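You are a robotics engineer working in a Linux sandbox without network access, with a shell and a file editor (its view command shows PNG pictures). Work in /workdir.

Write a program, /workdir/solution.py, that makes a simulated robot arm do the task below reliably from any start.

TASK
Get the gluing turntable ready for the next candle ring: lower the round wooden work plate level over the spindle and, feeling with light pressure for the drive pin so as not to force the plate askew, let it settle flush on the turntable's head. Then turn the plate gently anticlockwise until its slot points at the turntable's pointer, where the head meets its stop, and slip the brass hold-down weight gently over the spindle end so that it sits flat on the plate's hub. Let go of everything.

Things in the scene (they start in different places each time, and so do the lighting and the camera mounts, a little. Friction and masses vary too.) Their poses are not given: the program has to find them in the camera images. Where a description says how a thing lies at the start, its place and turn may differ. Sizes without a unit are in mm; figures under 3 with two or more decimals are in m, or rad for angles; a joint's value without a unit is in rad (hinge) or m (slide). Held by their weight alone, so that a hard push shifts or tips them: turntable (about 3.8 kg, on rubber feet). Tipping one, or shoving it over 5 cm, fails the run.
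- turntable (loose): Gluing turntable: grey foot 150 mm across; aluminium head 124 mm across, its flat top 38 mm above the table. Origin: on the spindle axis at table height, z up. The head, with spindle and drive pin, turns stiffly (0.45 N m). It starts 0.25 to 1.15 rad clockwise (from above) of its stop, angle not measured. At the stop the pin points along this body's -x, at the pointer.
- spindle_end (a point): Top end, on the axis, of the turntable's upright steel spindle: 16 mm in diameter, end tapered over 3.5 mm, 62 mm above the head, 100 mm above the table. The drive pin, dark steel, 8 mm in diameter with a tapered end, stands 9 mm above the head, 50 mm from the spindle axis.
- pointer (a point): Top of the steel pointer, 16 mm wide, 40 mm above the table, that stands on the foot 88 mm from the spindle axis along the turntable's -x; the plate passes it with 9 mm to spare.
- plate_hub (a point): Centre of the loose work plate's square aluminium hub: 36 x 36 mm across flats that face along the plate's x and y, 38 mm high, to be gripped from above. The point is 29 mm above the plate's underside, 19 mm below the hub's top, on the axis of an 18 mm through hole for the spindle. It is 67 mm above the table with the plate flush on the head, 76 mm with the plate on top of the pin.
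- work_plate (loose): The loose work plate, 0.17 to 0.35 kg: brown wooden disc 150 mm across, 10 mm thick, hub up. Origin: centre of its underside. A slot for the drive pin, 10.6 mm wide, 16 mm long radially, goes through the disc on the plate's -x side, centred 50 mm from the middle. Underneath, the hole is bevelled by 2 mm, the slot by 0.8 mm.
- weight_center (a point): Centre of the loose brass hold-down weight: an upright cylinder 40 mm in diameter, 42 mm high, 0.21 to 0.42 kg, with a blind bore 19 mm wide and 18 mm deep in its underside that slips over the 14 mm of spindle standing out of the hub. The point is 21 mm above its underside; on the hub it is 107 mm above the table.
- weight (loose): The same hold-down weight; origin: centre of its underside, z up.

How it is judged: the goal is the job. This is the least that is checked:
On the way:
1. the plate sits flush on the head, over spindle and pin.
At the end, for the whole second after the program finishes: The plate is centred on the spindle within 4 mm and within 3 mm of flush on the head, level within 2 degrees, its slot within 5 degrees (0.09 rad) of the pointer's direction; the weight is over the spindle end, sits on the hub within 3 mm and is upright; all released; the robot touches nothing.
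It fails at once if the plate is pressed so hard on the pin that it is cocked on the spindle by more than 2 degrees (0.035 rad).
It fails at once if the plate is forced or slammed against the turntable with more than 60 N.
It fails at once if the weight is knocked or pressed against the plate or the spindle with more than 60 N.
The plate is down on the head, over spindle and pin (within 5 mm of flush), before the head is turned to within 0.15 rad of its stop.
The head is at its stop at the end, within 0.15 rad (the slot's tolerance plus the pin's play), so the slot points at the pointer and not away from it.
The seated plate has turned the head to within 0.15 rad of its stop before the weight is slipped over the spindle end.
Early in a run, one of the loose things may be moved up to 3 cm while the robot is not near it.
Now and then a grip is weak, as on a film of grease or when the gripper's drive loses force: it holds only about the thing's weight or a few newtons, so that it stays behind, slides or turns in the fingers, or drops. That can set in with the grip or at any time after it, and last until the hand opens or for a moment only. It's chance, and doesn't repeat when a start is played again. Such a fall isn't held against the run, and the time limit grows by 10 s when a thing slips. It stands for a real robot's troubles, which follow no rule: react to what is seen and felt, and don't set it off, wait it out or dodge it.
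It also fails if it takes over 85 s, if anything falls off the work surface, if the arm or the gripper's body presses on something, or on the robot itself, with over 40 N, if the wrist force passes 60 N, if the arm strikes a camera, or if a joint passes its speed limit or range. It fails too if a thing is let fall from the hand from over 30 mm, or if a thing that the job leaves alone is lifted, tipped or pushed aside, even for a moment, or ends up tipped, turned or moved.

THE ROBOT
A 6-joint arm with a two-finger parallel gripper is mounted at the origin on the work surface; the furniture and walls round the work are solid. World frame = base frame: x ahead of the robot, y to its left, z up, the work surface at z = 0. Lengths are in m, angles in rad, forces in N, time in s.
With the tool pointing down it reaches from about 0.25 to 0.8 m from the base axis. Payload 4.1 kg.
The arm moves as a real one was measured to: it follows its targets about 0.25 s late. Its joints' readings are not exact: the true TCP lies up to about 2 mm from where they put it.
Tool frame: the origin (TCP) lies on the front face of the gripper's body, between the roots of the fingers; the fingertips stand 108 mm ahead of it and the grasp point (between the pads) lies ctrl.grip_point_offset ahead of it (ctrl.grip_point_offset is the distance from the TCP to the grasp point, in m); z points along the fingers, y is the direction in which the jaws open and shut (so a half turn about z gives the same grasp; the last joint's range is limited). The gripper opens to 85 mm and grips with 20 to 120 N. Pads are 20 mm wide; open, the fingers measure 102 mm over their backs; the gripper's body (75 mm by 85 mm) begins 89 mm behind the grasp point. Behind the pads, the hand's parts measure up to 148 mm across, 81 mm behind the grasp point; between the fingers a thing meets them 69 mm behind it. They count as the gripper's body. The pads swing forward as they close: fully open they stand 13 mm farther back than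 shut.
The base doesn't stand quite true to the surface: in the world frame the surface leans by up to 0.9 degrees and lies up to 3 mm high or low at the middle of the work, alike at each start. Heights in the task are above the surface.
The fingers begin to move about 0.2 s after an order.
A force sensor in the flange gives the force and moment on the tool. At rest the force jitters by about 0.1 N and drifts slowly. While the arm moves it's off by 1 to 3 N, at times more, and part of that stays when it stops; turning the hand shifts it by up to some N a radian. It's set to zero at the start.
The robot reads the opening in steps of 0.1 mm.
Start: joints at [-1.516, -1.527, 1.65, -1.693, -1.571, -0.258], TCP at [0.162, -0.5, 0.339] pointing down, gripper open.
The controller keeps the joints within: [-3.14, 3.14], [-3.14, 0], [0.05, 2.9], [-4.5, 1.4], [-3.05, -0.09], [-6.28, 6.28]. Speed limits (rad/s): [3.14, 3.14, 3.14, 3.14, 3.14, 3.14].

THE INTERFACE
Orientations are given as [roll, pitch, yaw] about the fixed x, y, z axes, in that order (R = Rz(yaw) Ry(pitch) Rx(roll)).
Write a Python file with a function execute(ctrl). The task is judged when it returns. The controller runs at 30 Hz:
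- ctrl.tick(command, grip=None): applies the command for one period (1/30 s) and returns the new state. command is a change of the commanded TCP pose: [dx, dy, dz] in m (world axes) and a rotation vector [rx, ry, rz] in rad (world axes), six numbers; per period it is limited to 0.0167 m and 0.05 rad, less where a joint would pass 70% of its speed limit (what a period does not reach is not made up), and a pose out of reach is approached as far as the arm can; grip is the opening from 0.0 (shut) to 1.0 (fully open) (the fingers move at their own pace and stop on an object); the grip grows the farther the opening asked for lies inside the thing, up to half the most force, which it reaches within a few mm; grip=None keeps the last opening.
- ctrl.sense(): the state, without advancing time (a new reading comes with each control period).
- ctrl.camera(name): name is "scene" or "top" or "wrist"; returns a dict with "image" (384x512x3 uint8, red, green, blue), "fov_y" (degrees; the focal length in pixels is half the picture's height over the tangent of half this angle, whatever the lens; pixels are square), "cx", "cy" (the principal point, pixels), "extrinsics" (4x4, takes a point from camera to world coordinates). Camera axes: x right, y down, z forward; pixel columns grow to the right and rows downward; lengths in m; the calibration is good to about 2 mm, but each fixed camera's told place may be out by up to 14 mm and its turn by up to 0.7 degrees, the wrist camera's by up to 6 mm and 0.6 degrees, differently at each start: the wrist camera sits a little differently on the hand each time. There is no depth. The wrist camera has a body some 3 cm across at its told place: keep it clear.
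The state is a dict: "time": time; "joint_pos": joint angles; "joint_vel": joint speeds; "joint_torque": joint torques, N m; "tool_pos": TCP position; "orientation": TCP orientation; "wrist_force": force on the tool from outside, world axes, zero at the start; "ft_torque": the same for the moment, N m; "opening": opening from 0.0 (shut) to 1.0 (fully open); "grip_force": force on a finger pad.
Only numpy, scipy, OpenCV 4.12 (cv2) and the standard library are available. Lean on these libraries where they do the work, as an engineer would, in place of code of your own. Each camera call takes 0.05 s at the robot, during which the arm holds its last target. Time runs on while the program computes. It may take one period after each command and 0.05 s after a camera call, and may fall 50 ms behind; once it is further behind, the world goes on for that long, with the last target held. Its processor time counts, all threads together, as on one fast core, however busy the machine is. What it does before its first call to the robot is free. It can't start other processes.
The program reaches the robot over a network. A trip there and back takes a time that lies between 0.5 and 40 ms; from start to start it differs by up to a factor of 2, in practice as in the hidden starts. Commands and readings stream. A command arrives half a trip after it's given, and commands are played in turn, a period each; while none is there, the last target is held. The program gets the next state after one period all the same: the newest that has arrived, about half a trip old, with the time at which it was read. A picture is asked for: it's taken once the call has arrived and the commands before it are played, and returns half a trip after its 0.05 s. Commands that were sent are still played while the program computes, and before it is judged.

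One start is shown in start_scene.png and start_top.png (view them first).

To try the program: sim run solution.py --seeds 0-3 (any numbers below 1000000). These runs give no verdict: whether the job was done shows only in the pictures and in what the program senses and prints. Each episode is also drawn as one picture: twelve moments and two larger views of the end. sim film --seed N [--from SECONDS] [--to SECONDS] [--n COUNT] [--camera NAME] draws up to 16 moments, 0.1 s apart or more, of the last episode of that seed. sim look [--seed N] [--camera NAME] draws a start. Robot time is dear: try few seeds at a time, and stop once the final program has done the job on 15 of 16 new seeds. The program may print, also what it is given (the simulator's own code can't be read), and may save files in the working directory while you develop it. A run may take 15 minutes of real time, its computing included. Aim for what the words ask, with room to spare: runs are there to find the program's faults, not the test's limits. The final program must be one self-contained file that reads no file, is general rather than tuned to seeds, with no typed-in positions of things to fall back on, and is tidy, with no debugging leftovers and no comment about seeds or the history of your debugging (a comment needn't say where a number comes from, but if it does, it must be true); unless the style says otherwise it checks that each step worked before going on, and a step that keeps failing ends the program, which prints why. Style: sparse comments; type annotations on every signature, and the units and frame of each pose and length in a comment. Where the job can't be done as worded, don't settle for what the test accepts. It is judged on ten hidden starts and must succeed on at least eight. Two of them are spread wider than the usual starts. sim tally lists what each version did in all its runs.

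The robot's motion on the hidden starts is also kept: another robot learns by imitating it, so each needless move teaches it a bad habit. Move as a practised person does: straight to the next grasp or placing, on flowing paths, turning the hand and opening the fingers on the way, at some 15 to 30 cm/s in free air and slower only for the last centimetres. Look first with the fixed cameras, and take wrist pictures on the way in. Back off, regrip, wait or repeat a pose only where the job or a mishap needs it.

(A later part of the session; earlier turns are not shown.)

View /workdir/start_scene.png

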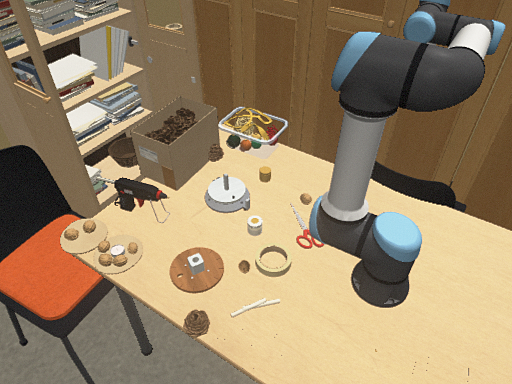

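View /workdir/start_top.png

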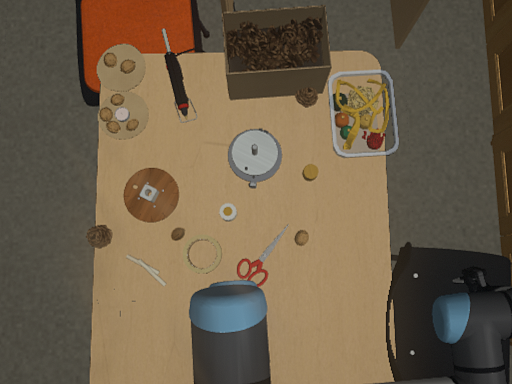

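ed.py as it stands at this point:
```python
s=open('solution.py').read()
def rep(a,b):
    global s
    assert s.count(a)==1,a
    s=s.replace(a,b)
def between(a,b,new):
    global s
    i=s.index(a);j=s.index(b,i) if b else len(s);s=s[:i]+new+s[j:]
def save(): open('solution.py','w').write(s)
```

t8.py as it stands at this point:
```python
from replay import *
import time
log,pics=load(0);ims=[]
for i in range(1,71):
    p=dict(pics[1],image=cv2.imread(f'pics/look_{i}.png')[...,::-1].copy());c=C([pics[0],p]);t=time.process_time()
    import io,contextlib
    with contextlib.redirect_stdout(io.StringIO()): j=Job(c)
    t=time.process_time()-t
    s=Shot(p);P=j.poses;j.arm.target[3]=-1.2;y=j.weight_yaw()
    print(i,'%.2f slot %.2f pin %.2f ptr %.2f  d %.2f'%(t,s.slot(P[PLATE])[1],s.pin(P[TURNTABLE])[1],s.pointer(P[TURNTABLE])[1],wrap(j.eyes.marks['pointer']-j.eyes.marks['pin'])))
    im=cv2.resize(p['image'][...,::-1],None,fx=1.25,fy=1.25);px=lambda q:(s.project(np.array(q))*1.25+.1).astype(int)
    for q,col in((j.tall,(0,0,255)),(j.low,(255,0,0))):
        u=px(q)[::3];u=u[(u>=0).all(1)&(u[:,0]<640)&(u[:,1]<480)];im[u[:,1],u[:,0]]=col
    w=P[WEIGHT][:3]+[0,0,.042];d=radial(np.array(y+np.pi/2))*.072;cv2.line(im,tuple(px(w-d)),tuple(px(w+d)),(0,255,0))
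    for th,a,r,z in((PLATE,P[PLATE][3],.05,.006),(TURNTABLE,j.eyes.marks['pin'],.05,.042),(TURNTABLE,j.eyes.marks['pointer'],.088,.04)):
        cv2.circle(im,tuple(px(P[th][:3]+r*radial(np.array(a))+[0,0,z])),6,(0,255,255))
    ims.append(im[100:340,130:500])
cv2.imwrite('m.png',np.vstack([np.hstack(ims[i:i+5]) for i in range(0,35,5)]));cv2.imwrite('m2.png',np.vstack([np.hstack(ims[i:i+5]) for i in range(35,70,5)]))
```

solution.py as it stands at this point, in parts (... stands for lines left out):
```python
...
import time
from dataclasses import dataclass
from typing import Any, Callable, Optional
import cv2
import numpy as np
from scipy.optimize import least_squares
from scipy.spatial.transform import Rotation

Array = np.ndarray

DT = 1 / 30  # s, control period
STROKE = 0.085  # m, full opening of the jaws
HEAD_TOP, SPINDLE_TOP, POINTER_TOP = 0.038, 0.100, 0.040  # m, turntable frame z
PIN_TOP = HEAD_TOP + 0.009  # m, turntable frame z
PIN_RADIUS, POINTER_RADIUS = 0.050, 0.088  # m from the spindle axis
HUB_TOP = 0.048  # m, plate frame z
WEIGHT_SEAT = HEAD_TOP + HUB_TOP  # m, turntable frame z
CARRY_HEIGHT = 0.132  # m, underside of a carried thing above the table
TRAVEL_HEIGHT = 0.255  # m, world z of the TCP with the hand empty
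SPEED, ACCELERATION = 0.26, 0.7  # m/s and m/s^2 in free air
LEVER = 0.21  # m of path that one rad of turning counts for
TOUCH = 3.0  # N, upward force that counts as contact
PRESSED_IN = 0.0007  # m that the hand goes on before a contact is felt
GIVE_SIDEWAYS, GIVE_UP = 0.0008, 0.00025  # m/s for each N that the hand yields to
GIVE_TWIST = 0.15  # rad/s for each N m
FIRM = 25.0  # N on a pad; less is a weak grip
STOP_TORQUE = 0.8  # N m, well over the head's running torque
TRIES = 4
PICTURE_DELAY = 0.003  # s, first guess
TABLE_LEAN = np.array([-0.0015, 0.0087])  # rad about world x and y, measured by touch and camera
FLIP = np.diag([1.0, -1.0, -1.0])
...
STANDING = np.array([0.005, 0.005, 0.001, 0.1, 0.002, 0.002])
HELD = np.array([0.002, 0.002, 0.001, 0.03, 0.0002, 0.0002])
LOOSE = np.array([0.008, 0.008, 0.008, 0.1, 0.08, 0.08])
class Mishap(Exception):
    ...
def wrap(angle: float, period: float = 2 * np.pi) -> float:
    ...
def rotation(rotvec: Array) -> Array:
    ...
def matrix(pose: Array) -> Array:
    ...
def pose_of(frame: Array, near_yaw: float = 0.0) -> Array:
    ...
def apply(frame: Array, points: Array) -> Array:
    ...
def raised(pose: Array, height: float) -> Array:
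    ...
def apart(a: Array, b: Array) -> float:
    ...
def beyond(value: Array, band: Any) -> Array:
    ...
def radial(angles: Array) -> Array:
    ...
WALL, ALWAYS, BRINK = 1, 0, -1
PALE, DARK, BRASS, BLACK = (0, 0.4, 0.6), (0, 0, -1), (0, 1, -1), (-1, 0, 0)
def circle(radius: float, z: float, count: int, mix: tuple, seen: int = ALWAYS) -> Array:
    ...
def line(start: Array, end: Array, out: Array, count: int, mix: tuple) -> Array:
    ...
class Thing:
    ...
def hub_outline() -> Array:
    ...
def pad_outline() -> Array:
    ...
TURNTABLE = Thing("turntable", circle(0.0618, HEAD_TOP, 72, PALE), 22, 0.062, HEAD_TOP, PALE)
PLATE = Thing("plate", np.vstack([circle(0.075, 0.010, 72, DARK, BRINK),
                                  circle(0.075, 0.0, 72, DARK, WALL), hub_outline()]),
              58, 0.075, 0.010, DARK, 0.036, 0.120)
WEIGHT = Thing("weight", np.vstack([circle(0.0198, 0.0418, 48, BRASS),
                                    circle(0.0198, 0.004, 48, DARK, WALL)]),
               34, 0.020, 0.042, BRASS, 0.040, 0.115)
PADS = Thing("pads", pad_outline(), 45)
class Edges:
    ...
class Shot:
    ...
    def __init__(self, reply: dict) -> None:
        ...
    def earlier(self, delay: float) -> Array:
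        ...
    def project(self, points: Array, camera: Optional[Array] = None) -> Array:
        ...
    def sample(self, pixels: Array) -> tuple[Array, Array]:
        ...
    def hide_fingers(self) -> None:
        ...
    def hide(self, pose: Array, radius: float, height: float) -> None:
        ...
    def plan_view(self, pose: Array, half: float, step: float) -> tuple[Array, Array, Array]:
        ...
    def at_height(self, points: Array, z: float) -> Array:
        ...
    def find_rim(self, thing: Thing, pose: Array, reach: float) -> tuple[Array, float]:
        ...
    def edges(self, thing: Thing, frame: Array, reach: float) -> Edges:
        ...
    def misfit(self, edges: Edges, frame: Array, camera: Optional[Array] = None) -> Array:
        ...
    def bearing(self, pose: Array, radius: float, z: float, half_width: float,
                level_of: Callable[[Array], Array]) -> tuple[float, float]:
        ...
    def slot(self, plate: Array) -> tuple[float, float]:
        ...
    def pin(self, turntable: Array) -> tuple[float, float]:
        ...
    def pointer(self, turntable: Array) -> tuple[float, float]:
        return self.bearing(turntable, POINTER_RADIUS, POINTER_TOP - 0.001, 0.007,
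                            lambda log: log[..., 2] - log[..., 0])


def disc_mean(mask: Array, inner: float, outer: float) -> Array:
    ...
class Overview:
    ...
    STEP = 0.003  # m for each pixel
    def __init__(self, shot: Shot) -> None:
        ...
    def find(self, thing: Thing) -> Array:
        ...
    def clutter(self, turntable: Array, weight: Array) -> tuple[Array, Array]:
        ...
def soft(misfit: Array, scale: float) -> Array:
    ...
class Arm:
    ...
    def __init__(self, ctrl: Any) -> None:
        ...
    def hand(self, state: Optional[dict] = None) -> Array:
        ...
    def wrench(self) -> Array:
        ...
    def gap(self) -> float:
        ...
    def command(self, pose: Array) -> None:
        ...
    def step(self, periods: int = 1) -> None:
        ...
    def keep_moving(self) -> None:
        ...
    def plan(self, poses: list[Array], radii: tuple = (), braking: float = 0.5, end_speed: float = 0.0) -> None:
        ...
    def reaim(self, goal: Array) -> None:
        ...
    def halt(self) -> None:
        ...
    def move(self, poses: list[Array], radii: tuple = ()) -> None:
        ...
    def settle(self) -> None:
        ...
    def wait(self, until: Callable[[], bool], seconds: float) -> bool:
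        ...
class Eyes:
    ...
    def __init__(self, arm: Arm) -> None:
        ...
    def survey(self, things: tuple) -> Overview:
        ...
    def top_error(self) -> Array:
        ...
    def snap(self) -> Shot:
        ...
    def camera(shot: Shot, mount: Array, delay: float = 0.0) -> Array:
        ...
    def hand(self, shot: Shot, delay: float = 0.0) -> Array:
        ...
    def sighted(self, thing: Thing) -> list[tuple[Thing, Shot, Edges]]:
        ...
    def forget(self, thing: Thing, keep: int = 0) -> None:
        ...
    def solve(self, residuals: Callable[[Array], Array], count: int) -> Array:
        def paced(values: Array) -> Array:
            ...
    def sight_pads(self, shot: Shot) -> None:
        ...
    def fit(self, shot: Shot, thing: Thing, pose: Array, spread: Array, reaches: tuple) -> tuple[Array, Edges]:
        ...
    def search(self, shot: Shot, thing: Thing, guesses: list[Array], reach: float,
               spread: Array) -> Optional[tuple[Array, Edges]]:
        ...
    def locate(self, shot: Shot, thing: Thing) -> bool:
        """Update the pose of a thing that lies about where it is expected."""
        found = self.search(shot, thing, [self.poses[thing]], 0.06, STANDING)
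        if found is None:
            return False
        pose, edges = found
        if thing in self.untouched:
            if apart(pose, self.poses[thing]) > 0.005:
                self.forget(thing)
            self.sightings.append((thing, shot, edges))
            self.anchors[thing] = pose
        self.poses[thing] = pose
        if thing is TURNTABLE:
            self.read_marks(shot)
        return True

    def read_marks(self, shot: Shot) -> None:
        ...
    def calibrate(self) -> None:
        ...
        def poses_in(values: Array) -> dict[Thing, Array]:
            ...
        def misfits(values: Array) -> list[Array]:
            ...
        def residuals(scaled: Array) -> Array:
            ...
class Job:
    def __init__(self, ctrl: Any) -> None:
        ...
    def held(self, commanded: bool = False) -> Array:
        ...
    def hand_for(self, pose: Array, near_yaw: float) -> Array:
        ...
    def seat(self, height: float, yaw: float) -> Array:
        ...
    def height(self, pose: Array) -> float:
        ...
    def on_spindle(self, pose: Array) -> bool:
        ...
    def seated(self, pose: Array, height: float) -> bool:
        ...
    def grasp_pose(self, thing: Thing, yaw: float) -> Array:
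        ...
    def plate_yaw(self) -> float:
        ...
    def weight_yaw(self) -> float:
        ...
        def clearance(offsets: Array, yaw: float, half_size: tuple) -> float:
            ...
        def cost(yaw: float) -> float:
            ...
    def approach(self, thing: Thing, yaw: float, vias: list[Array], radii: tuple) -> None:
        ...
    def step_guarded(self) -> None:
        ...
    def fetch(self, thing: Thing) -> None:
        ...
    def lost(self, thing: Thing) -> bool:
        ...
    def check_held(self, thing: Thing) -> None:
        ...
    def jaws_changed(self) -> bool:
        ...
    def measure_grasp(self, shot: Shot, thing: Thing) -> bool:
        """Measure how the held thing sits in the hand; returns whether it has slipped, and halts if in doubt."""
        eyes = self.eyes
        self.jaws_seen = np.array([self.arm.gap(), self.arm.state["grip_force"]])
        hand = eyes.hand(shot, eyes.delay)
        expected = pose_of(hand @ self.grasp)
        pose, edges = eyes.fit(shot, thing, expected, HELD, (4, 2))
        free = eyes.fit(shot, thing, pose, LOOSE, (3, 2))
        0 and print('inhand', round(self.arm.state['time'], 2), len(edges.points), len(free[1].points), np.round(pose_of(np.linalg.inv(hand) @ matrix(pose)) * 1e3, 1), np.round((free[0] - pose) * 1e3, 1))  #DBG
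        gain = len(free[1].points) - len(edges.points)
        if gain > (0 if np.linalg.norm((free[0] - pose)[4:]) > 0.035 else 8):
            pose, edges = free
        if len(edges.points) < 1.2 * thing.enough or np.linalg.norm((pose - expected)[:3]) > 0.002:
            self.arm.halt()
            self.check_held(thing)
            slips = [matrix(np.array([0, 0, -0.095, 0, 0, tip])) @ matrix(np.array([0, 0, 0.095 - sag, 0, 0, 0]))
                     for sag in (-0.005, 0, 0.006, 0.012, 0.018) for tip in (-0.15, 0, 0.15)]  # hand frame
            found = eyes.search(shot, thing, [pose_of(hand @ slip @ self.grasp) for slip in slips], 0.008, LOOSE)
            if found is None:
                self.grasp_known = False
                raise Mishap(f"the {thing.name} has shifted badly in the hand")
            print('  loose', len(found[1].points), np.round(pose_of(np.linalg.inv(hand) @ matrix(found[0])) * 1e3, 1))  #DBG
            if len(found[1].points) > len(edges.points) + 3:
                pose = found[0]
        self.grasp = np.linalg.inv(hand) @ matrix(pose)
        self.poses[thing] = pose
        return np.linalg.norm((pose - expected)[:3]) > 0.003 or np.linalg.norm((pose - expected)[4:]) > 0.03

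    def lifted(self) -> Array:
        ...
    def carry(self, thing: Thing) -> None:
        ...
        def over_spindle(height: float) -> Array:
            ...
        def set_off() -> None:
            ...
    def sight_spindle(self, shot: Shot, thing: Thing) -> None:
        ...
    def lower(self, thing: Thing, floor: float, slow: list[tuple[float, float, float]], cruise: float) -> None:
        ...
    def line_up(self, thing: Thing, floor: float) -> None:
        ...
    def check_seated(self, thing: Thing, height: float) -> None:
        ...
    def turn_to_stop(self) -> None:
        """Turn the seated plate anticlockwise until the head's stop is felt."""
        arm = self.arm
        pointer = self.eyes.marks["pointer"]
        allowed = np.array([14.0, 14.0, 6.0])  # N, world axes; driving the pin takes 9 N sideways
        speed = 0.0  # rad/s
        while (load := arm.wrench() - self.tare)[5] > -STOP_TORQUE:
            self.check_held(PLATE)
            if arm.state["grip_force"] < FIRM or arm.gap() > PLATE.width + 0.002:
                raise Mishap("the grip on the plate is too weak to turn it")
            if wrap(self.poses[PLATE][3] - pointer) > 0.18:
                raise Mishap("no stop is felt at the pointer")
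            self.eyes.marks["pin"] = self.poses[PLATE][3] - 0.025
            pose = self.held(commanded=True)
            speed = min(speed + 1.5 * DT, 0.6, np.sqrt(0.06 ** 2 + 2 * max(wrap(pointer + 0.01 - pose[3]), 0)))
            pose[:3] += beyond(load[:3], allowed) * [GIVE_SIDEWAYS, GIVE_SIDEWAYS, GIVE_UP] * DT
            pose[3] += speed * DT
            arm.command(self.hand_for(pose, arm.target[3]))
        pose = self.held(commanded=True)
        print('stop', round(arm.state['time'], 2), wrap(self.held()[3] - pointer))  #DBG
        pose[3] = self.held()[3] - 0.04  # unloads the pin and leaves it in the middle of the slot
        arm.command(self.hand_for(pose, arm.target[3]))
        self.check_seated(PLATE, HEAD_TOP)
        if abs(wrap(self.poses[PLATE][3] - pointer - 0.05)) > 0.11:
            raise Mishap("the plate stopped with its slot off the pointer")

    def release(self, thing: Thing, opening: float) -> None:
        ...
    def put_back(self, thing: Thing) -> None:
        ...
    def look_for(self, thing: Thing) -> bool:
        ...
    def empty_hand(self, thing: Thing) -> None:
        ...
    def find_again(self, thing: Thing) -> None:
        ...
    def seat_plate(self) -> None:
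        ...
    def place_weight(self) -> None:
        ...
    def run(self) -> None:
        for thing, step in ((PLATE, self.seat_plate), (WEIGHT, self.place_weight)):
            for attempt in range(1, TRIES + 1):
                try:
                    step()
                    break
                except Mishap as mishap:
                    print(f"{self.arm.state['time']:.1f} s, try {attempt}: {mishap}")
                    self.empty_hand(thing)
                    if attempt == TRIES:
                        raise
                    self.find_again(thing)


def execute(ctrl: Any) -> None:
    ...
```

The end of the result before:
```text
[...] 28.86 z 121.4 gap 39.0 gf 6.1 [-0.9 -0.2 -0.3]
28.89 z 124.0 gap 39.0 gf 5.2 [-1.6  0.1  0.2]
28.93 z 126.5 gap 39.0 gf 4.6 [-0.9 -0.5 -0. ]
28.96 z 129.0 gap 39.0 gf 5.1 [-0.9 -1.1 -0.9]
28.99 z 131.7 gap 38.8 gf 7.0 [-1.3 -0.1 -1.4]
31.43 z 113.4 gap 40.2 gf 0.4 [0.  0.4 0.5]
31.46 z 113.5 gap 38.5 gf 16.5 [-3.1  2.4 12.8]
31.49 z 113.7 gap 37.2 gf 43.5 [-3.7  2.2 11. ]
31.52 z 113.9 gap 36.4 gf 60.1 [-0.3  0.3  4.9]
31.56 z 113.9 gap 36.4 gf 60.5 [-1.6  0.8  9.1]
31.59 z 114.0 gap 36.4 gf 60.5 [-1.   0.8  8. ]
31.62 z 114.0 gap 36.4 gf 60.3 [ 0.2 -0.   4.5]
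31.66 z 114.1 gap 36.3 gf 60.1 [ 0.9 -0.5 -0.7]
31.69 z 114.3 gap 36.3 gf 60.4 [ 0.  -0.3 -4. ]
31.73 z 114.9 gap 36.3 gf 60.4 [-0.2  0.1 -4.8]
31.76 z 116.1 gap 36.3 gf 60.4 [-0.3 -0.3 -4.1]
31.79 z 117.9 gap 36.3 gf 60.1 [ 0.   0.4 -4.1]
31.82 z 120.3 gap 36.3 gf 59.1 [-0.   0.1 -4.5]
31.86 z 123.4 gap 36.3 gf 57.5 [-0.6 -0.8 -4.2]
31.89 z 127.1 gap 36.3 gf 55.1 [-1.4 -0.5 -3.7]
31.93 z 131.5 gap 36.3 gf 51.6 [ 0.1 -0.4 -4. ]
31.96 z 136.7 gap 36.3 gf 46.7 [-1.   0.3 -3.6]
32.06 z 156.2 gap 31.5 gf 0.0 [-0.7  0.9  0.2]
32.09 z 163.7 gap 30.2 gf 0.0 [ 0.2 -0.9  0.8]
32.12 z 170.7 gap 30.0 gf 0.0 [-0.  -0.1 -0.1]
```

```bash
cd /workdir; python3 - <<'E'
from ed import *
rep("POINTER_RADIUS, POINTER_TOP - 0.001, 0.007,\n                            lambda","POINTER_RADIUS, POINTER_MIDDLE, 0.009, lambda")
rep("HEAD_TOP, SPINDLE_TOP, POINTER_TOP = 0.038, 0.100, 0.040","HEAD_TOP, SPINDLE_TOP, POINTER_MIDDLE = 0.038, 0.100, 0.022")
rep("wrap(pointer + 0.01 - pose[3])","wrap(pointer + 0.025 - pose[3])")
rep("self.held()[3] - 0.04 ","self.held()[3] - 0.055 ")
rep("pointer - 0.05)) > 0.11:","pointer - 0.06)) > 0.1:")
rep("TRIES = 4","TRIES = 6\nLAST_RETRY = 75.0  # s; no new try is begun after this")
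rep("if attempt == TRIES:",'if attempt == TRIES or self.arm.state["time"] > LAST_RETRY:')
rep('''        if len(edges.points) < 1.2 * thing.enough or np''','''        poor = len(edges.points) < 0.8 * thing.enough
        if poor or np''')
rep("            if found is None:\n                self.grasp_known","            if found is None and poor:\n                self.grasp_known")
rep("print('  loose', len(found[1].points), np","found and print('  loose', len(found[1].points), np")
rep("            if len(found[1].points) > len(edges.points) + 3:","            if found is not None and len(found[1].points) > len(edges.points) + 3:")
save()
E
OMP_NUM_THREADS=1 python3 t8.py | awk '{print $4,$6,$8,$10}' | python3 -c "
import sys,numpy as np;a=np.loadtxt(sys.stdin);print(a.min(0),a.max(0))"; grep -v '#DBG' solution.py | sed -n '/^# -* job/,$p'; awk 'length>120 && !/#DBG/' solution.py
```

```text
[0.43 0.34 0.24 0.26] [0.8  0.64 0.58 1.11]
# ---------------------------------------------------------------- job

class Job:
    def __init__(self, ctrl: Any) -> None:
        self.arm = Arm(ctrl)
        self.eyes = Eyes(self.arm)
        self.poses = self.eyes.poses
        self.parked = self.arm.target.copy()  # hand pose that leaves the top camera a free view
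        self.homes: dict[Thing, Array] = {}  # poses in which the things first stood
        self.grasp = np.eye(4)  # 4x4, held thing to hand frame
        self.grasp_known = True
        self.jaws_seen = np.zeros(2)  # gap (m) and pad force (N) when the grasp was last measured
        self.tare = np.zeros(6)  # wrench with the hand clear of all but what it carries
        self.aloft = False  # the held thing has nothing under it
        overview = self.eyes.survey((TURNTABLE, PLATE, WEIGHT))
        self.tall, self.low = overview.clutter(self.poses[TURNTABLE], self.poses[WEIGHT])

    # ---- poses

    def held(self, commanded: bool = False) -> Array:
        """Pose of the held thing, by the measured or the commanded hand."""
        return pose_of((matrix(self.arm.target) if commanded else self.arm.hand()) @ self.grasp)

    def hand_for(self, pose: Array, near_yaw: float) -> Array:
        """Hand pose that brings the held thing to pose."""
        return pose_of(matrix(pose) @ np.linalg.inv(self.grasp), near_yaw)

    def seat(self, height: float, yaw: float) -> Array:
        """Pose on the spindle's axis at height (m, turntable frame z)."""
        pose = raised(self.poses[TURNTABLE], height)
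        pose[3] = yaw
        return pose

    def height(self, pose: Array) -> float:
        """Height (m) of a pose above the table."""
        turntable = matrix(self.poses[TURNTABLE])
        return float((pose[:3] - turntable[:3, 3]) @ turntable[:3, 2])

    def on_spindle(self, pose: Array) -> bool:
        height = self.height(pose)
        return apart(pose, self.seat(height, 0)) < 0.004 and height < SPINDLE_TOP - 0.005

    def seated(self, pose: Array, height: float) -> bool:
        """Whether a pose is level, on the spindle and at height (m, turntable frame z)."""
        return (self.on_spindle(pose) and abs(self.height(pose) - height) < 0.003
                and np.linalg.norm(pose[4:] - self.eyes.lean) < 0.035)

    def grasp_pose(self, thing: Thing, yaw: float) -> Array:
        """Hand pose for gripping a thing, with the hand's yaw near the given one."""
        pose = raised(self.poses[thing], thing.hold)
        pose[3] = yaw + wrap(pose[3] - yaw, np.pi / 2) if thing is PLATE else yaw
        return pose

    def plate_yaw(self) -> float:
        """Hand yaw on the hub that takes little turning and lets the camera see the turntable later."""
        plate, turntable, now = self.poses[PLATE], self.poses[TURNTABLE], self.arm.target[3]
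        nearest = now + wrap(plate[3] - now, np.pi / 2)
        if PLATE in self.homes and apart(plate, self.arm.target) < 0.015:
            return nearest
        turn = wrap(self.eyes.marks["pin"] - plate[3])
        heading = np.arctan2(turntable[1] - plate[1], turntable[0] - plate[0])
        return min(nearest + np.arange(-2, 3) * np.pi / 2,
                   key=lambda yaw: abs(yaw - now) + 10 * max(abs(wrap(yaw + turn - heading)) - 1.2, 0)
                   + 10 * max(abs(yaw + turn + 0.5) - 3.5, 0))

    def weight_yaw(self) -> float:
        """Hand yaw on the weight that keeps fingers and knuckles clear of its neighbours."""
        weight, now = self.poses[WEIGHT], self.arm.target[3]
        shown = weight[:2] - self.eyes.top_error()
        tall, low = (offsets[np.linalg.norm(offsets, axis=1) < 0.15]
                     for offsets in (self.tall[:, :2] - shown, self.low[:, :2] - shown))

        def clearance(offsets: Array, yaw: float, half_size: tuple) -> float:
            """Distance (m) of world offsets (m) from a rectangle (m, hand frame)."""
            outside = np.maximum(np.abs(offsets @ rotation([0, 0, yaw])[:2, :2]) - half_size, 0)
            return np.linalg.norm(outside, axis=1).min(initial=1.0)

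        def cost(yaw: float) -> float:
            return (abs(yaw - now) + 150 * max(0.045 - clearance(tall, yaw, (0.025, 0.072)), 0)
                    + 100 * max(0.025 - clearance(low, yaw, (0.012, 0.045)), 0))

        return min(now + np.linspace(-1.6, 1.6, 21), key=cost)

    # ---- picking up

    def approach(self, thing: Thing, yaw: float, vias: list[Array], radii: tuple) -> None:
        """Fly onto a thing through vias (world points, m), aiming by wrist pictures on the way."""
        arm, eyes = self.arm, self.eyes
        goal = self.grasp_pose(thing, yaw)
        points = np.array([arm.target[:3], *vias, raised(goal, 0.115)[:3]])
        way = np.cumsum(np.linalg.norm(np.diff(points, axis=0)[:, :2], axis=1)) + 1e-6
        turns = arm.target[3:] + (goal[3:] - arm.target[3:]) * (way / way[-1])[:, None]
        arm.plan([*np.c_[points[1:], turns], goal], (*radii, 0.07), braking=0.16)
        watched = [TURNTABLE, PLATE] if thing in eyes.untouched else [thing]
        seen, confirmed, last_shot = False, False, -1.0
        while len(arm.route):
            self.step_guarded()
            hand = arm.state["tool_pos"]
            if confirmed:
                continue
            sinking = len(arm.route) < 2 or arm.route[1, 2] < arm.route[0, 2] and apart(arm.target, goal) < 0.04
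            if sinking and arm.target[2] < goal[2] + (0.012 if seen else 0.05):
                arm.halt()
                raise Mishap(f"the wrist camera does not show the {thing.name} upright and at rest")
            near = [other for other in watched if apart(hand, self.poses[other]) < (0.17 if other is thing else 0.125)]
            wants_pads = not eyes.sighted(PADS) and apart(hand, self.poses[TURNTABLE]) < 0.24
            last = sinking and hand[2] < goal[2] + 0.07
            if not (near or wants_pads) or arm.state["time"] < last_shot + (0.2 if last else 0.4):
                continue
            last_shot = arm.state["time"]
            shot = eyes.snap()
            found = [other for other in near if eyes.locate(shot, other)]
            if thing not in found:
                if found and not seen:
                    self.poses[thing][:2] = eyes.rough[thing][:2] + eyes.top_error()
                    goal = self.grasp_pose(thing, yaw)
                    arm.reaim(goal)
                continue
            if thing in eyes.untouched:
                eyes.calibrate()
            aimed, goal = goal, self.grasp_pose(thing, yaw)
            seen, confirmed = True, last and apart(goal, aimed) < 0.005
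            if sinking and arm.target[2] < goal[2] + 0.065 and apart(goal, aimed) >= 0.005:
                arm.plan([raised(goal, 0.055), goal], (0.01,), braking=0.2)
            else:
                arm.reaim(goal)
            if confirmed:
                arm.jaws = thing.width + 0.014

    def step_guarded(self) -> None:
        """One period along the route with the hand empty; backs off if it meets something."""
        arm = self.arm
        arm.step()
        if arm.state["wrist_force"][2] > 12:
            arm.halt()
            clear = raised(pose_of(arm.hand(), arm.target[3]), 0.01)
            for _ in range(5):
                arm.command(clear)
            raise Mishap("the hand met something on its way down")

    def fetch(self, thing: Thing) -> None:
        """Bring the hand to a thing and grip it."""
        arm = self.arm
        yaw = self.plate_yaw() if thing is PLATE else self.weight_yaw()
        if thing in self.homes and apart(arm.target, self.poses[thing]) < 0.008 and abs(yaw - arm.target[3]) < 0.4:
            arm.jaws = thing.width + 0.014
            arm.plan([self.grasp_pose(thing, yaw)], braking=0.2)
            while len(arm.route):
                self.step_guarded()
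            arm.wait(lambda: arm.gap() < STROKE - 0.003, 0.5)
        elif not self.eyes.sighted(TURNTABLE):
            self.approach(thing, yaw, [np.r_[0.95 * self.poses[TURNTABLE][:2], TRAVEL_HEIGHT]], (0.16,))
        else:
            self.approach(thing, yaw, [np.r_[arm.target[:2], max(arm.target[2], TRAVEL_HEIGHT - 0.005)]], (0.04,))
        self.eyes.untouched.discard(thing)
        self.homes.setdefault(thing, self.poses[thing].copy())
        self.tare = arm.wrench()
        for _ in range(30):
            arm.jaws = max(arm.jaws - 0.055 * DT, thing.width - 0.010)
            arm.step()
            if arm.state["grip_force"] > FIRM:
                break
        arm.jaws = thing.width - 0.010
        if arm.state["grip_force"] < FIRM or abs(arm.gap() - thing.width + 0.001) > 0.004:
            raise Mishap(f"no firm grip on the {thing.name}")
        self.grasp, self.grasp_known = np.linalg.inv(arm.hand()) @ matrix(self.poses[thing]), True

    # ---- holding

    def lost(self, thing: Thing) -> bool:
        return self.arm.gap() < thing.width - 0.007

    def check_held(self, thing: Thing) -> None:
        if self.lost(thing):
            self.arm.halt()
            raise Mishap(f"the {thing.name} slipped out of the hand")
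        self.poses[thing] = self.held()

    def jaws_changed(self) -> bool:
        """Whether gap or pad force hint at a slip since the grasp was measured."""
        return bool((np.abs(self.jaws_seen - [self.arm.gap(), self.arm.state["grip_force"]]) > [0.00035, 3.0]).any())

    def measure_grasp(self, shot: Shot, thing: Thing) -> bool:
        """Measure how the held thing sits in the hand; returns whether it has slipped, and halts if in doubt."""
        eyes = self.eyes
        self.jaws_seen = np.array([self.arm.gap(), self.arm.state["grip_force"]])
        hand = eyes.hand(shot, eyes.delay)
        expected = pose_of(hand @ self.grasp)
        pose, edges = eyes.fit(shot, thing, expected, HELD, (4, 2))
        free = eyes.fit(shot, thing, pose, LOOSE, (3, 2))
        gain = len(free[1].points) - len(edges.points)
        if gain > (0 if np.linalg.norm((free[0] - pose)[4:]) > 0.035 else 8):
            pose, edges = free
        poor = len(edges.points) < 0.8 * thing.enough
        if poor or np.linalg.norm((pose - expected)[:3]) > 0.002:
            self.arm.halt()
            self.check_held(thing)
            slips = [matrix(np.array([0, 0, -0.095, 0, 0, tip])) @ matrix(np.array([0, 0, 0.095 - sag, 0, 0, 0]))
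                     for sag in (-0.005, 0, 0.006, 0.012, 0.018) for tip in (-0.15, 0, 0.15)]  # hand frame
            found = eyes.search(shot, thing, [pose_of(hand @ slip @ self.grasp) for slip in slips], 0.008, LOOSE)
            if found is None and poor:
                self.grasp_known = False
                raise Mishap(f"the {thing.name} has shifted badly in the hand")
            if found is not None and len(found[1].points) > len(edges.points) + 3:
                pose = found[0]
        self.grasp = np.linalg.inv(hand) @ matrix(pose)
        self.poses[thing] = pose
        return np.linalg.norm((pose - expected)[:3]) > 0.003 or np.linalg.norm((pose - expected)[4:]) > 0.03

    def lifted(self) -> Array:
        """Hand pose straight above the present one that holds the thing level at carrying height."""
        pose = self.held(commanded=True)
        pose[2] += max(CARRY_HEIGHT - self.height(pose), 0)
        pose[4:] = self.eyes.lean
        return self.hand_for(pose, self.arm.target[3])

    def carry(self, thing: Thing) -> None:
        """Lift the held thing and bring it to just above the spindle's end."""
        arm, eyes = self.arm, self.eyes
        start = self.held()
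        yaw = arm.target[3] + (wrap(eyes.marks["pin"] - start[3]) if thing is PLATE else 0.0)

        def over_spindle(height: float) -> Array:
            """Hand pose with the thing at height (m, turntable frame z)."""
            return self.hand_for(self.seat(height, eyes.marks["pin"] if thing is PLATE else start[3]), yaw)

        def set_off() -> None:
            arm.plan([self.lifted(), over_spindle(CARRY_HEIGHT), over_spindle(SPINDLE_TOP + 0.005)],
                     (0.055, 0.03), end_speed=0.02)

        set_off()
        self.aloft = True
        looks = [np.inf, 0.165, 0.115] if thing is PLATE else [np.inf, 0.10]  # m from the spindle
        while len(arm.route):
            arm.step()
            self.check_held(thing)
            now, slipped = self.poses[thing], False
            gone, to_go = apart(now, start), apart(now, self.poses[TURNTABLE])
            due = bool(looks) and to_go < looks[0]
            if now[2] > start[2] + 0.015 and (due or self.jaws_changed()):
                shot = eyes.snap()
                slipped = self.measure_grasp(shot, thing)
                if due and looks.pop(0) < np.inf:
                    self.sight_spindle(shot, thing)
                if len(arm.route) or apart(arm.target, self.poses[TURNTABLE]) < 0.01:
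                    arm.reaim(over_spindle(SPINDLE_TOP + 0.005))
                else:
                    set_off()
            if gone < to_go and (arm.state["grip_force"] < FIRM or slipped and gone < 0.04):
                raise Mishap(f"the grip on the {thing.name} is weak")

    def sight_spindle(self, shot: Shot, thing: Thing) -> None:
        """Check the spindle's place in a picture taken past the held thing."""
        eyes = self.eyes
        shot.hide(self.poses[thing], thing.radius + 0.002, thing.face)
        if thing is PLATE and eyes.locate(shot, TURNTABLE):
            eyes.calibrate()
        if thing is WEIGHT and eyes.locate(shot, PLATE):
            offset = self.poses[PLATE][:2] - self.seat(HEAD_TOP, 0)[:2]
            if np.linalg.norm(offset) > 0.004:
                self.poses[TURNTABLE][:2] += offset

    def lower(self, thing: Thing, floor: float, slow: list[tuple[float, float, float]], cruise: float) -> None:
        """Lower the held thing until it rests at floor (m above the table), yielding to what it feels.

        slow lists stretches as (top, bottom, speed) in m above the table and m/s; cruise is in m/s.
        A plate that lands on the pin is turned to and fro under light pressure until the slot takes it.
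        """
        arm = self.arm
        free_until = self.height(self.held(commanded=True)) - 0.003
        sweeps = [arm.target[3] + angle for angle in (0.12, -0.12, 0.35, -0.35, 0.6, -0.6)]
        readings, pressing, touched = [], False, False
        stalled, next_look, periods = 0.0, 0.0, 1
        while True:
            self.check_held(thing)
            height, aimed = self.height(self.poses[thing]), self.height(self.held(commanded=True))
            if height > free_until and not touched or not readings:
                readings.append(arm.wrench())
                self.tare = np.mean(readings[-8:], 0)
            load = arm.wrench() - self.tare
            was_pressing, pressing = pressing, load[2] > (TOUCH / 2 if pressing else TOUCH)
            if height < floor - 0.004 or pressing and height < floor + (0.003 if stalled > 1.0 else 0.0012):
                break
            target, speed = arm.target.copy(), 0.0
            if height < free_until:
                target[:2] += np.clip(GIVE_SIDEWAYS * beyond(load[:2], 0.6 if pressing else 1.5), -0.005, 0.005) * DT
                target[3] += GIVE_TWIST * beyond(load[5], 0.1) * DT
            if not pressing:
                speed = min([cruise] + [np.sqrt(pace ** 2 + 0.25 * max(aimed - top, bottom - aimed, 0))
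                                        for top, bottom, pace in slow])
                rise = -speed * DT * periods
                if was_pressing:
                    target[3] = pose_of(arm.hand(), target[3])[3]
            elif not was_pressing:
                rise = max(height - aimed, 0) + 0.00005 * (load[2] - TOUCH)
                touched, slow = True, slow + [(height + 0.01, height - 0.002, 0.003)]
            else:
                on_pin = thing is PLATE and abs(height - PIN_TOP) < 0.0035
                rise = GIVE_UP * (load[2] - TOUCH - (1 if on_pin else 4)) * DT
                if on_pin and sweeps and abs(load[5]) < 0.2:
                    target[3] += np.clip(sweeps[0] - target[3], -0.15 * DT, 0.15 * DT)
                    if abs(sweeps[0] - target[3]) < 0.002:
                        sweeps.pop(0)
                else:
                    stalled += DT
            if stalled > 5.0:
                raise Mishap(f"the {thing.name} is stuck {1000 * (height - floor):.0f} mm above its place")
            arm.command(raised(target, rise))
            periods = 1
            due = speed > 0.015 and arm.state["time"] > next_look and aimed > floor + 0.006
            if due or pressing and not was_pressing or self.jaws_changed():
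                next_look, periods = arm.state["time"] + 0.6, 2
                if self.measure_grasp(self.eyes.snap(), thing):
                    self.line_up(thing, floor)
        arm.command(raised(arm.target, max(height - aimed, 0)))
        self.aloft = False

    def line_up(self, thing: Thing, floor: float) -> None:
        """Level a held thing on the spindle's axis, a little above floor (m, turntable frame z) or higher."""
        pose = self.held()
        if apart(pose, self.poses[TURNTABLE]) > 0.04:
            return
        height = max(self.height(pose), floor) + 0.001
        if not self.on_spindle(pose):
            height = max(height, SPINDLE_TOP + 0.004)
            self.arm.move([raised(self.arm.target, height - self.height(self.held(commanded=True)))])
        yaw = self.eyes.marks["pin"] if thing is PLATE and height > PIN_TOP + 0.0005 else pose[3]
        self.arm.move([self.hand_for(self.seat(height, yaw), self.arm.target[3])])

    def check_seated(self, thing: Thing, height: float) -> None:
        """Look that the held thing sits at height (m, turntable frame z)."""
        self.measure_grasp(self.eyes.snap(), thing)
        if not self.seated(self.poses[thing], height):
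            raise Mishap(f"the {thing.name} is not down in its place")

    def turn_to_stop(self) -> None:
        """Turn the seated plate anticlockwise until the head's stop is felt."""
        arm = self.arm
        pointer = self.eyes.marks["pointer"]
        allowed = np.array([14.0, 14.0, 6.0])  # N, world axes; driving the pin takes 9 N sideways
        speed = 0.0  # rad/s
        while (load := arm.wrench() - self.tare)[5] > -STOP_TORQUE:
            self.check_held(PLATE)
            if arm.state["grip_force"] < FIRM or arm.gap() > PLATE.width + 0.002:
                raise Mishap("the grip on the plate is too weak to turn it")
            if wrap(self.poses[PLATE][3] - pointer) > 0.18:
                raise Mishap("no stop is felt at the pointer")
            self.eyes.marks["pin"] = self.poses[PLATE][3] - 0.025
            pose = self.held(commanded=True)
            speed = min(speed + 1.5 * DT, 0.6, np.sqrt(0.06 ** 2 + 2 * max(wrap(pointer + 0.025 - pose[3]), 0)))
            pose[:3] += beyond(load[:3], allowed) * [GIVE_SIDEWAYS, GIVE_SIDEWAYS, GIVE_UP] * DT
            pose[3] += speed * DT
            arm.command(self.hand_for(pose, arm.target[3]))
        pose = self.held(commanded=True)
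        pose[3] = self.held()[3] - 0.055  # unloads the pin and leaves it in the middle of the slot
        arm.command(self.hand_for(pose, arm.target[3]))
        self.check_seated(PLATE, HEAD_TOP)
        if abs(wrap(self.poses[PLATE][3] - pointer - 0.06)) > 0.1:
            raise Mishap("the plate stopped with its slot off the pointer")

    def release(self, thing: Thing, opening: float) -> None:
        """Open the jaws to opening (m)."""
        self.arm.jaws = opening
        if not self.arm.wait(lambda: self.arm.gap() > thing.width + 0.006, 1.5):
            raise Mishap("the jaws do not open")

    # ---- mishaps

    def put_back(self, thing: Thing) -> None:
        """Set the held thing down where it first stood."""
        arm = self.arm
        margin = 0.006 if self.grasp_known else 0.04  # m, that it may hang lower than thought
        above = raised(np.r_[self.homes[thing][:3], self.held(commanded=True)[3], self.eyes.lean], margin)
        route = [self.hand_for(above, arm.target[3])]
        if apart(self.held(commanded=True), above) > 0.015:
            lifted = raised(self.lifted(), margin)
            route = [lifted, np.r_[route[0][:2], lifted[2:]], *route]
        arm.plan(route, (0.02, 0.03)[:len(route) - 1], braking=0.25, end_speed=0.01)
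        while len(arm.route):
            arm.step()
            self.check_held(thing)
        tare = arm.state["wrist_force"][2]
        while arm.state["wrist_force"][2] < tare + TOUCH + 1 and self.height(self.poses[thing]) > -0.003:
            arm.command(raised(arm.target, -0.012 * DT))
            self.check_held(thing)
        arm.command(pose_of(arm.hand(), arm.target[3]))

    def look_for(self, thing: Thing) -> bool:
        """Search one wrist picture for a thing that may have fallen: lying level first, then leaning."""
        eyes, last = self.eyes, self.poses[thing]
        shot = eyes.snap()
        table = last[2] - self.height(last)
        levels = (0, HEAD_TOP, PIN_TOP) if thing is PLATE else (0, HEAD_TOP + PLATE.face, WEIGHT_SEAT)
        level = [np.r_[last[:2], table + height, last[3], eyes.lean] for height in levels]
        leaning = [np.r_[last[:2], table + height + thing.radius * np.sin(lean), last[3], lean * axis[:2]]
                   for height in levels[::2] for lean in (0.15, 0.3, 0.5)
                   for axis in radial(np.arange(8) * np.pi / 4)]
        found = eyes.search(shot, thing, level, 0.17, STANDING)
        if found is None or len(found[1].points) < 1.5 * thing.enough:
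            other = eyes.search(shot, thing, level + leaning, 0.12, LOOSE)
            if other is not None and (found is None or len(other[1].points) > len(found[1].points) + 8):
                found = other
        if found is not None:
            self.poses[thing] = found[0]
        return found is not None

    def empty_hand(self, thing: Thing) -> None:
        arm = self.arm
        arm.halt()
        if self.aloft and not self.lost(thing):
            try:
                self.put_back(thing)
            except Mishap:
                if not self.lost(thing):
                    raise
        self.aloft = False
        self.release(thing, STROKE)
        arm.settle()
        arm.wait(lambda: arm.gap() > STROKE - 0.002, 0.5)

    def find_again(self, thing: Thing) -> None:
        """Look from here, then from higher up, then with the top camera."""
        arm = self.arm
        if self.look_for(thing):
            return
        high = np.r_[arm.target[:2], TRAVEL_HEIGHT + 0.04, arm.target[3], self.eyes.lean]
        arm.move([high, np.r_[self.poses[thing][:2], high[2:]]], (0.03,))
        if not self.look_for(thing):
            arm.move([self.parked])
            self.eyes.survey((thing,))

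    # ---- the job

    def seat_plate(self) -> None:
        self.fetch(PLATE)
        if not self.seated(self.poses[PLATE], HEAD_TOP):
            if self.on_spindle(self.poses[PLATE]):
                self.aloft = True
                self.line_up(PLATE, PIN_TOP + 0.003)
            else:
                self.carry(PLATE)
            self.lower(PLATE, HEAD_TOP, [(SPINDLE_TOP + 0.001, SPINDLE_TOP - 0.005, 0.010),
                                         (PIN_TOP + 0.0005, PIN_TOP - 0.003, 0.004),
                                         (HEAD_TOP + 0.0005, 0, 0.003)], 0.032)
            self.check_seated(PLATE, HEAD_TOP)
            self.poses[TURNTABLE][:3] += self.held()[:3] - self.seat(HEAD_TOP - PRESSED_IN, 0)[:3]
        self.turn_to_stop()
        self.release(PLATE, WEIGHT.width + 0.026)
        self.poses[WEIGHT][:2] += self.eyes.top_error()
        self.poses[WEIGHT][2] -= self.height(self.poses[WEIGHT])
        self.poses[WEIGHT][4:] = self.eyes.lean

    def place_weight(self) -> None:
        arm = self.arm
        if not self.seated(self.poses[WEIGHT], WEIGHT_SEAT):
            self.fetch(WEIGHT)
            self.carry(WEIGHT)
            self.lower(WEIGHT, WEIGHT_SEAT, [(SPINDLE_TOP + 0.001, SPINDLE_TOP - 0.003, 0.008),
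                                             (WEIGHT_SEAT + 0.0005, 0, 0.003)], 0.02)
            self.check_seated(WEIGHT, WEIGHT_SEAT)
            self.release(WEIGHT, WEIGHT.width + 0.026)
        arm.move([raised(arm.target, max(WEIGHT_SEAT + WEIGHT.hold + 0.06 - self.height(arm.target), 0.001))])
        if not (self.eyes.locate(self.eyes.snap(), WEIGHT) and self.seated(self.poses[WEIGHT], WEIGHT_SEAT)):
            raise Mishap("the weight does not sit on the hub")

    def run(self) -> None:
        for thing, step in ((PLATE, self.seat_plate), (WEIGHT, self.place_weight)):
            for attempt in range(1, TRIES + 1):
                try:
                    step()
                    break
                except Mishap as mishap:
                    print(f"{self.arm.state['time']:.1f} s, try {attempt}: {mishap}")
                    self.empty_hand(thing)
                    if attempt == TRIES or self.arm.state["time"] > LAST_RETRY:
                        raise
                    self.find_again(thing)


def execute(ctrl: Any) -> None:
    cv2.setNumThreads(1)
    try:
        Job(ctrl).run()
        print("Done: the plate is seated and at its stop, and the weight is on the hub")
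    except Mishap as mishap:
        print(f"Stopped: {mishap}")
            if contrast > least and merit > self.mark_merits.get(name, 0) and low < wrap(yaw - self.marks["pin"]) < high:
numpy/_core/fromnumeric.py:3860: RuntimeWarning: Mean of empty slice.
  return _methods._mean(a, axis=axis, dtype=dtype,
numpy/_core/_methods.py:144: RuntimeWarning: invalid value encountered in scalar divide
  ret = ret.dtype.type(ret / rcount)
```

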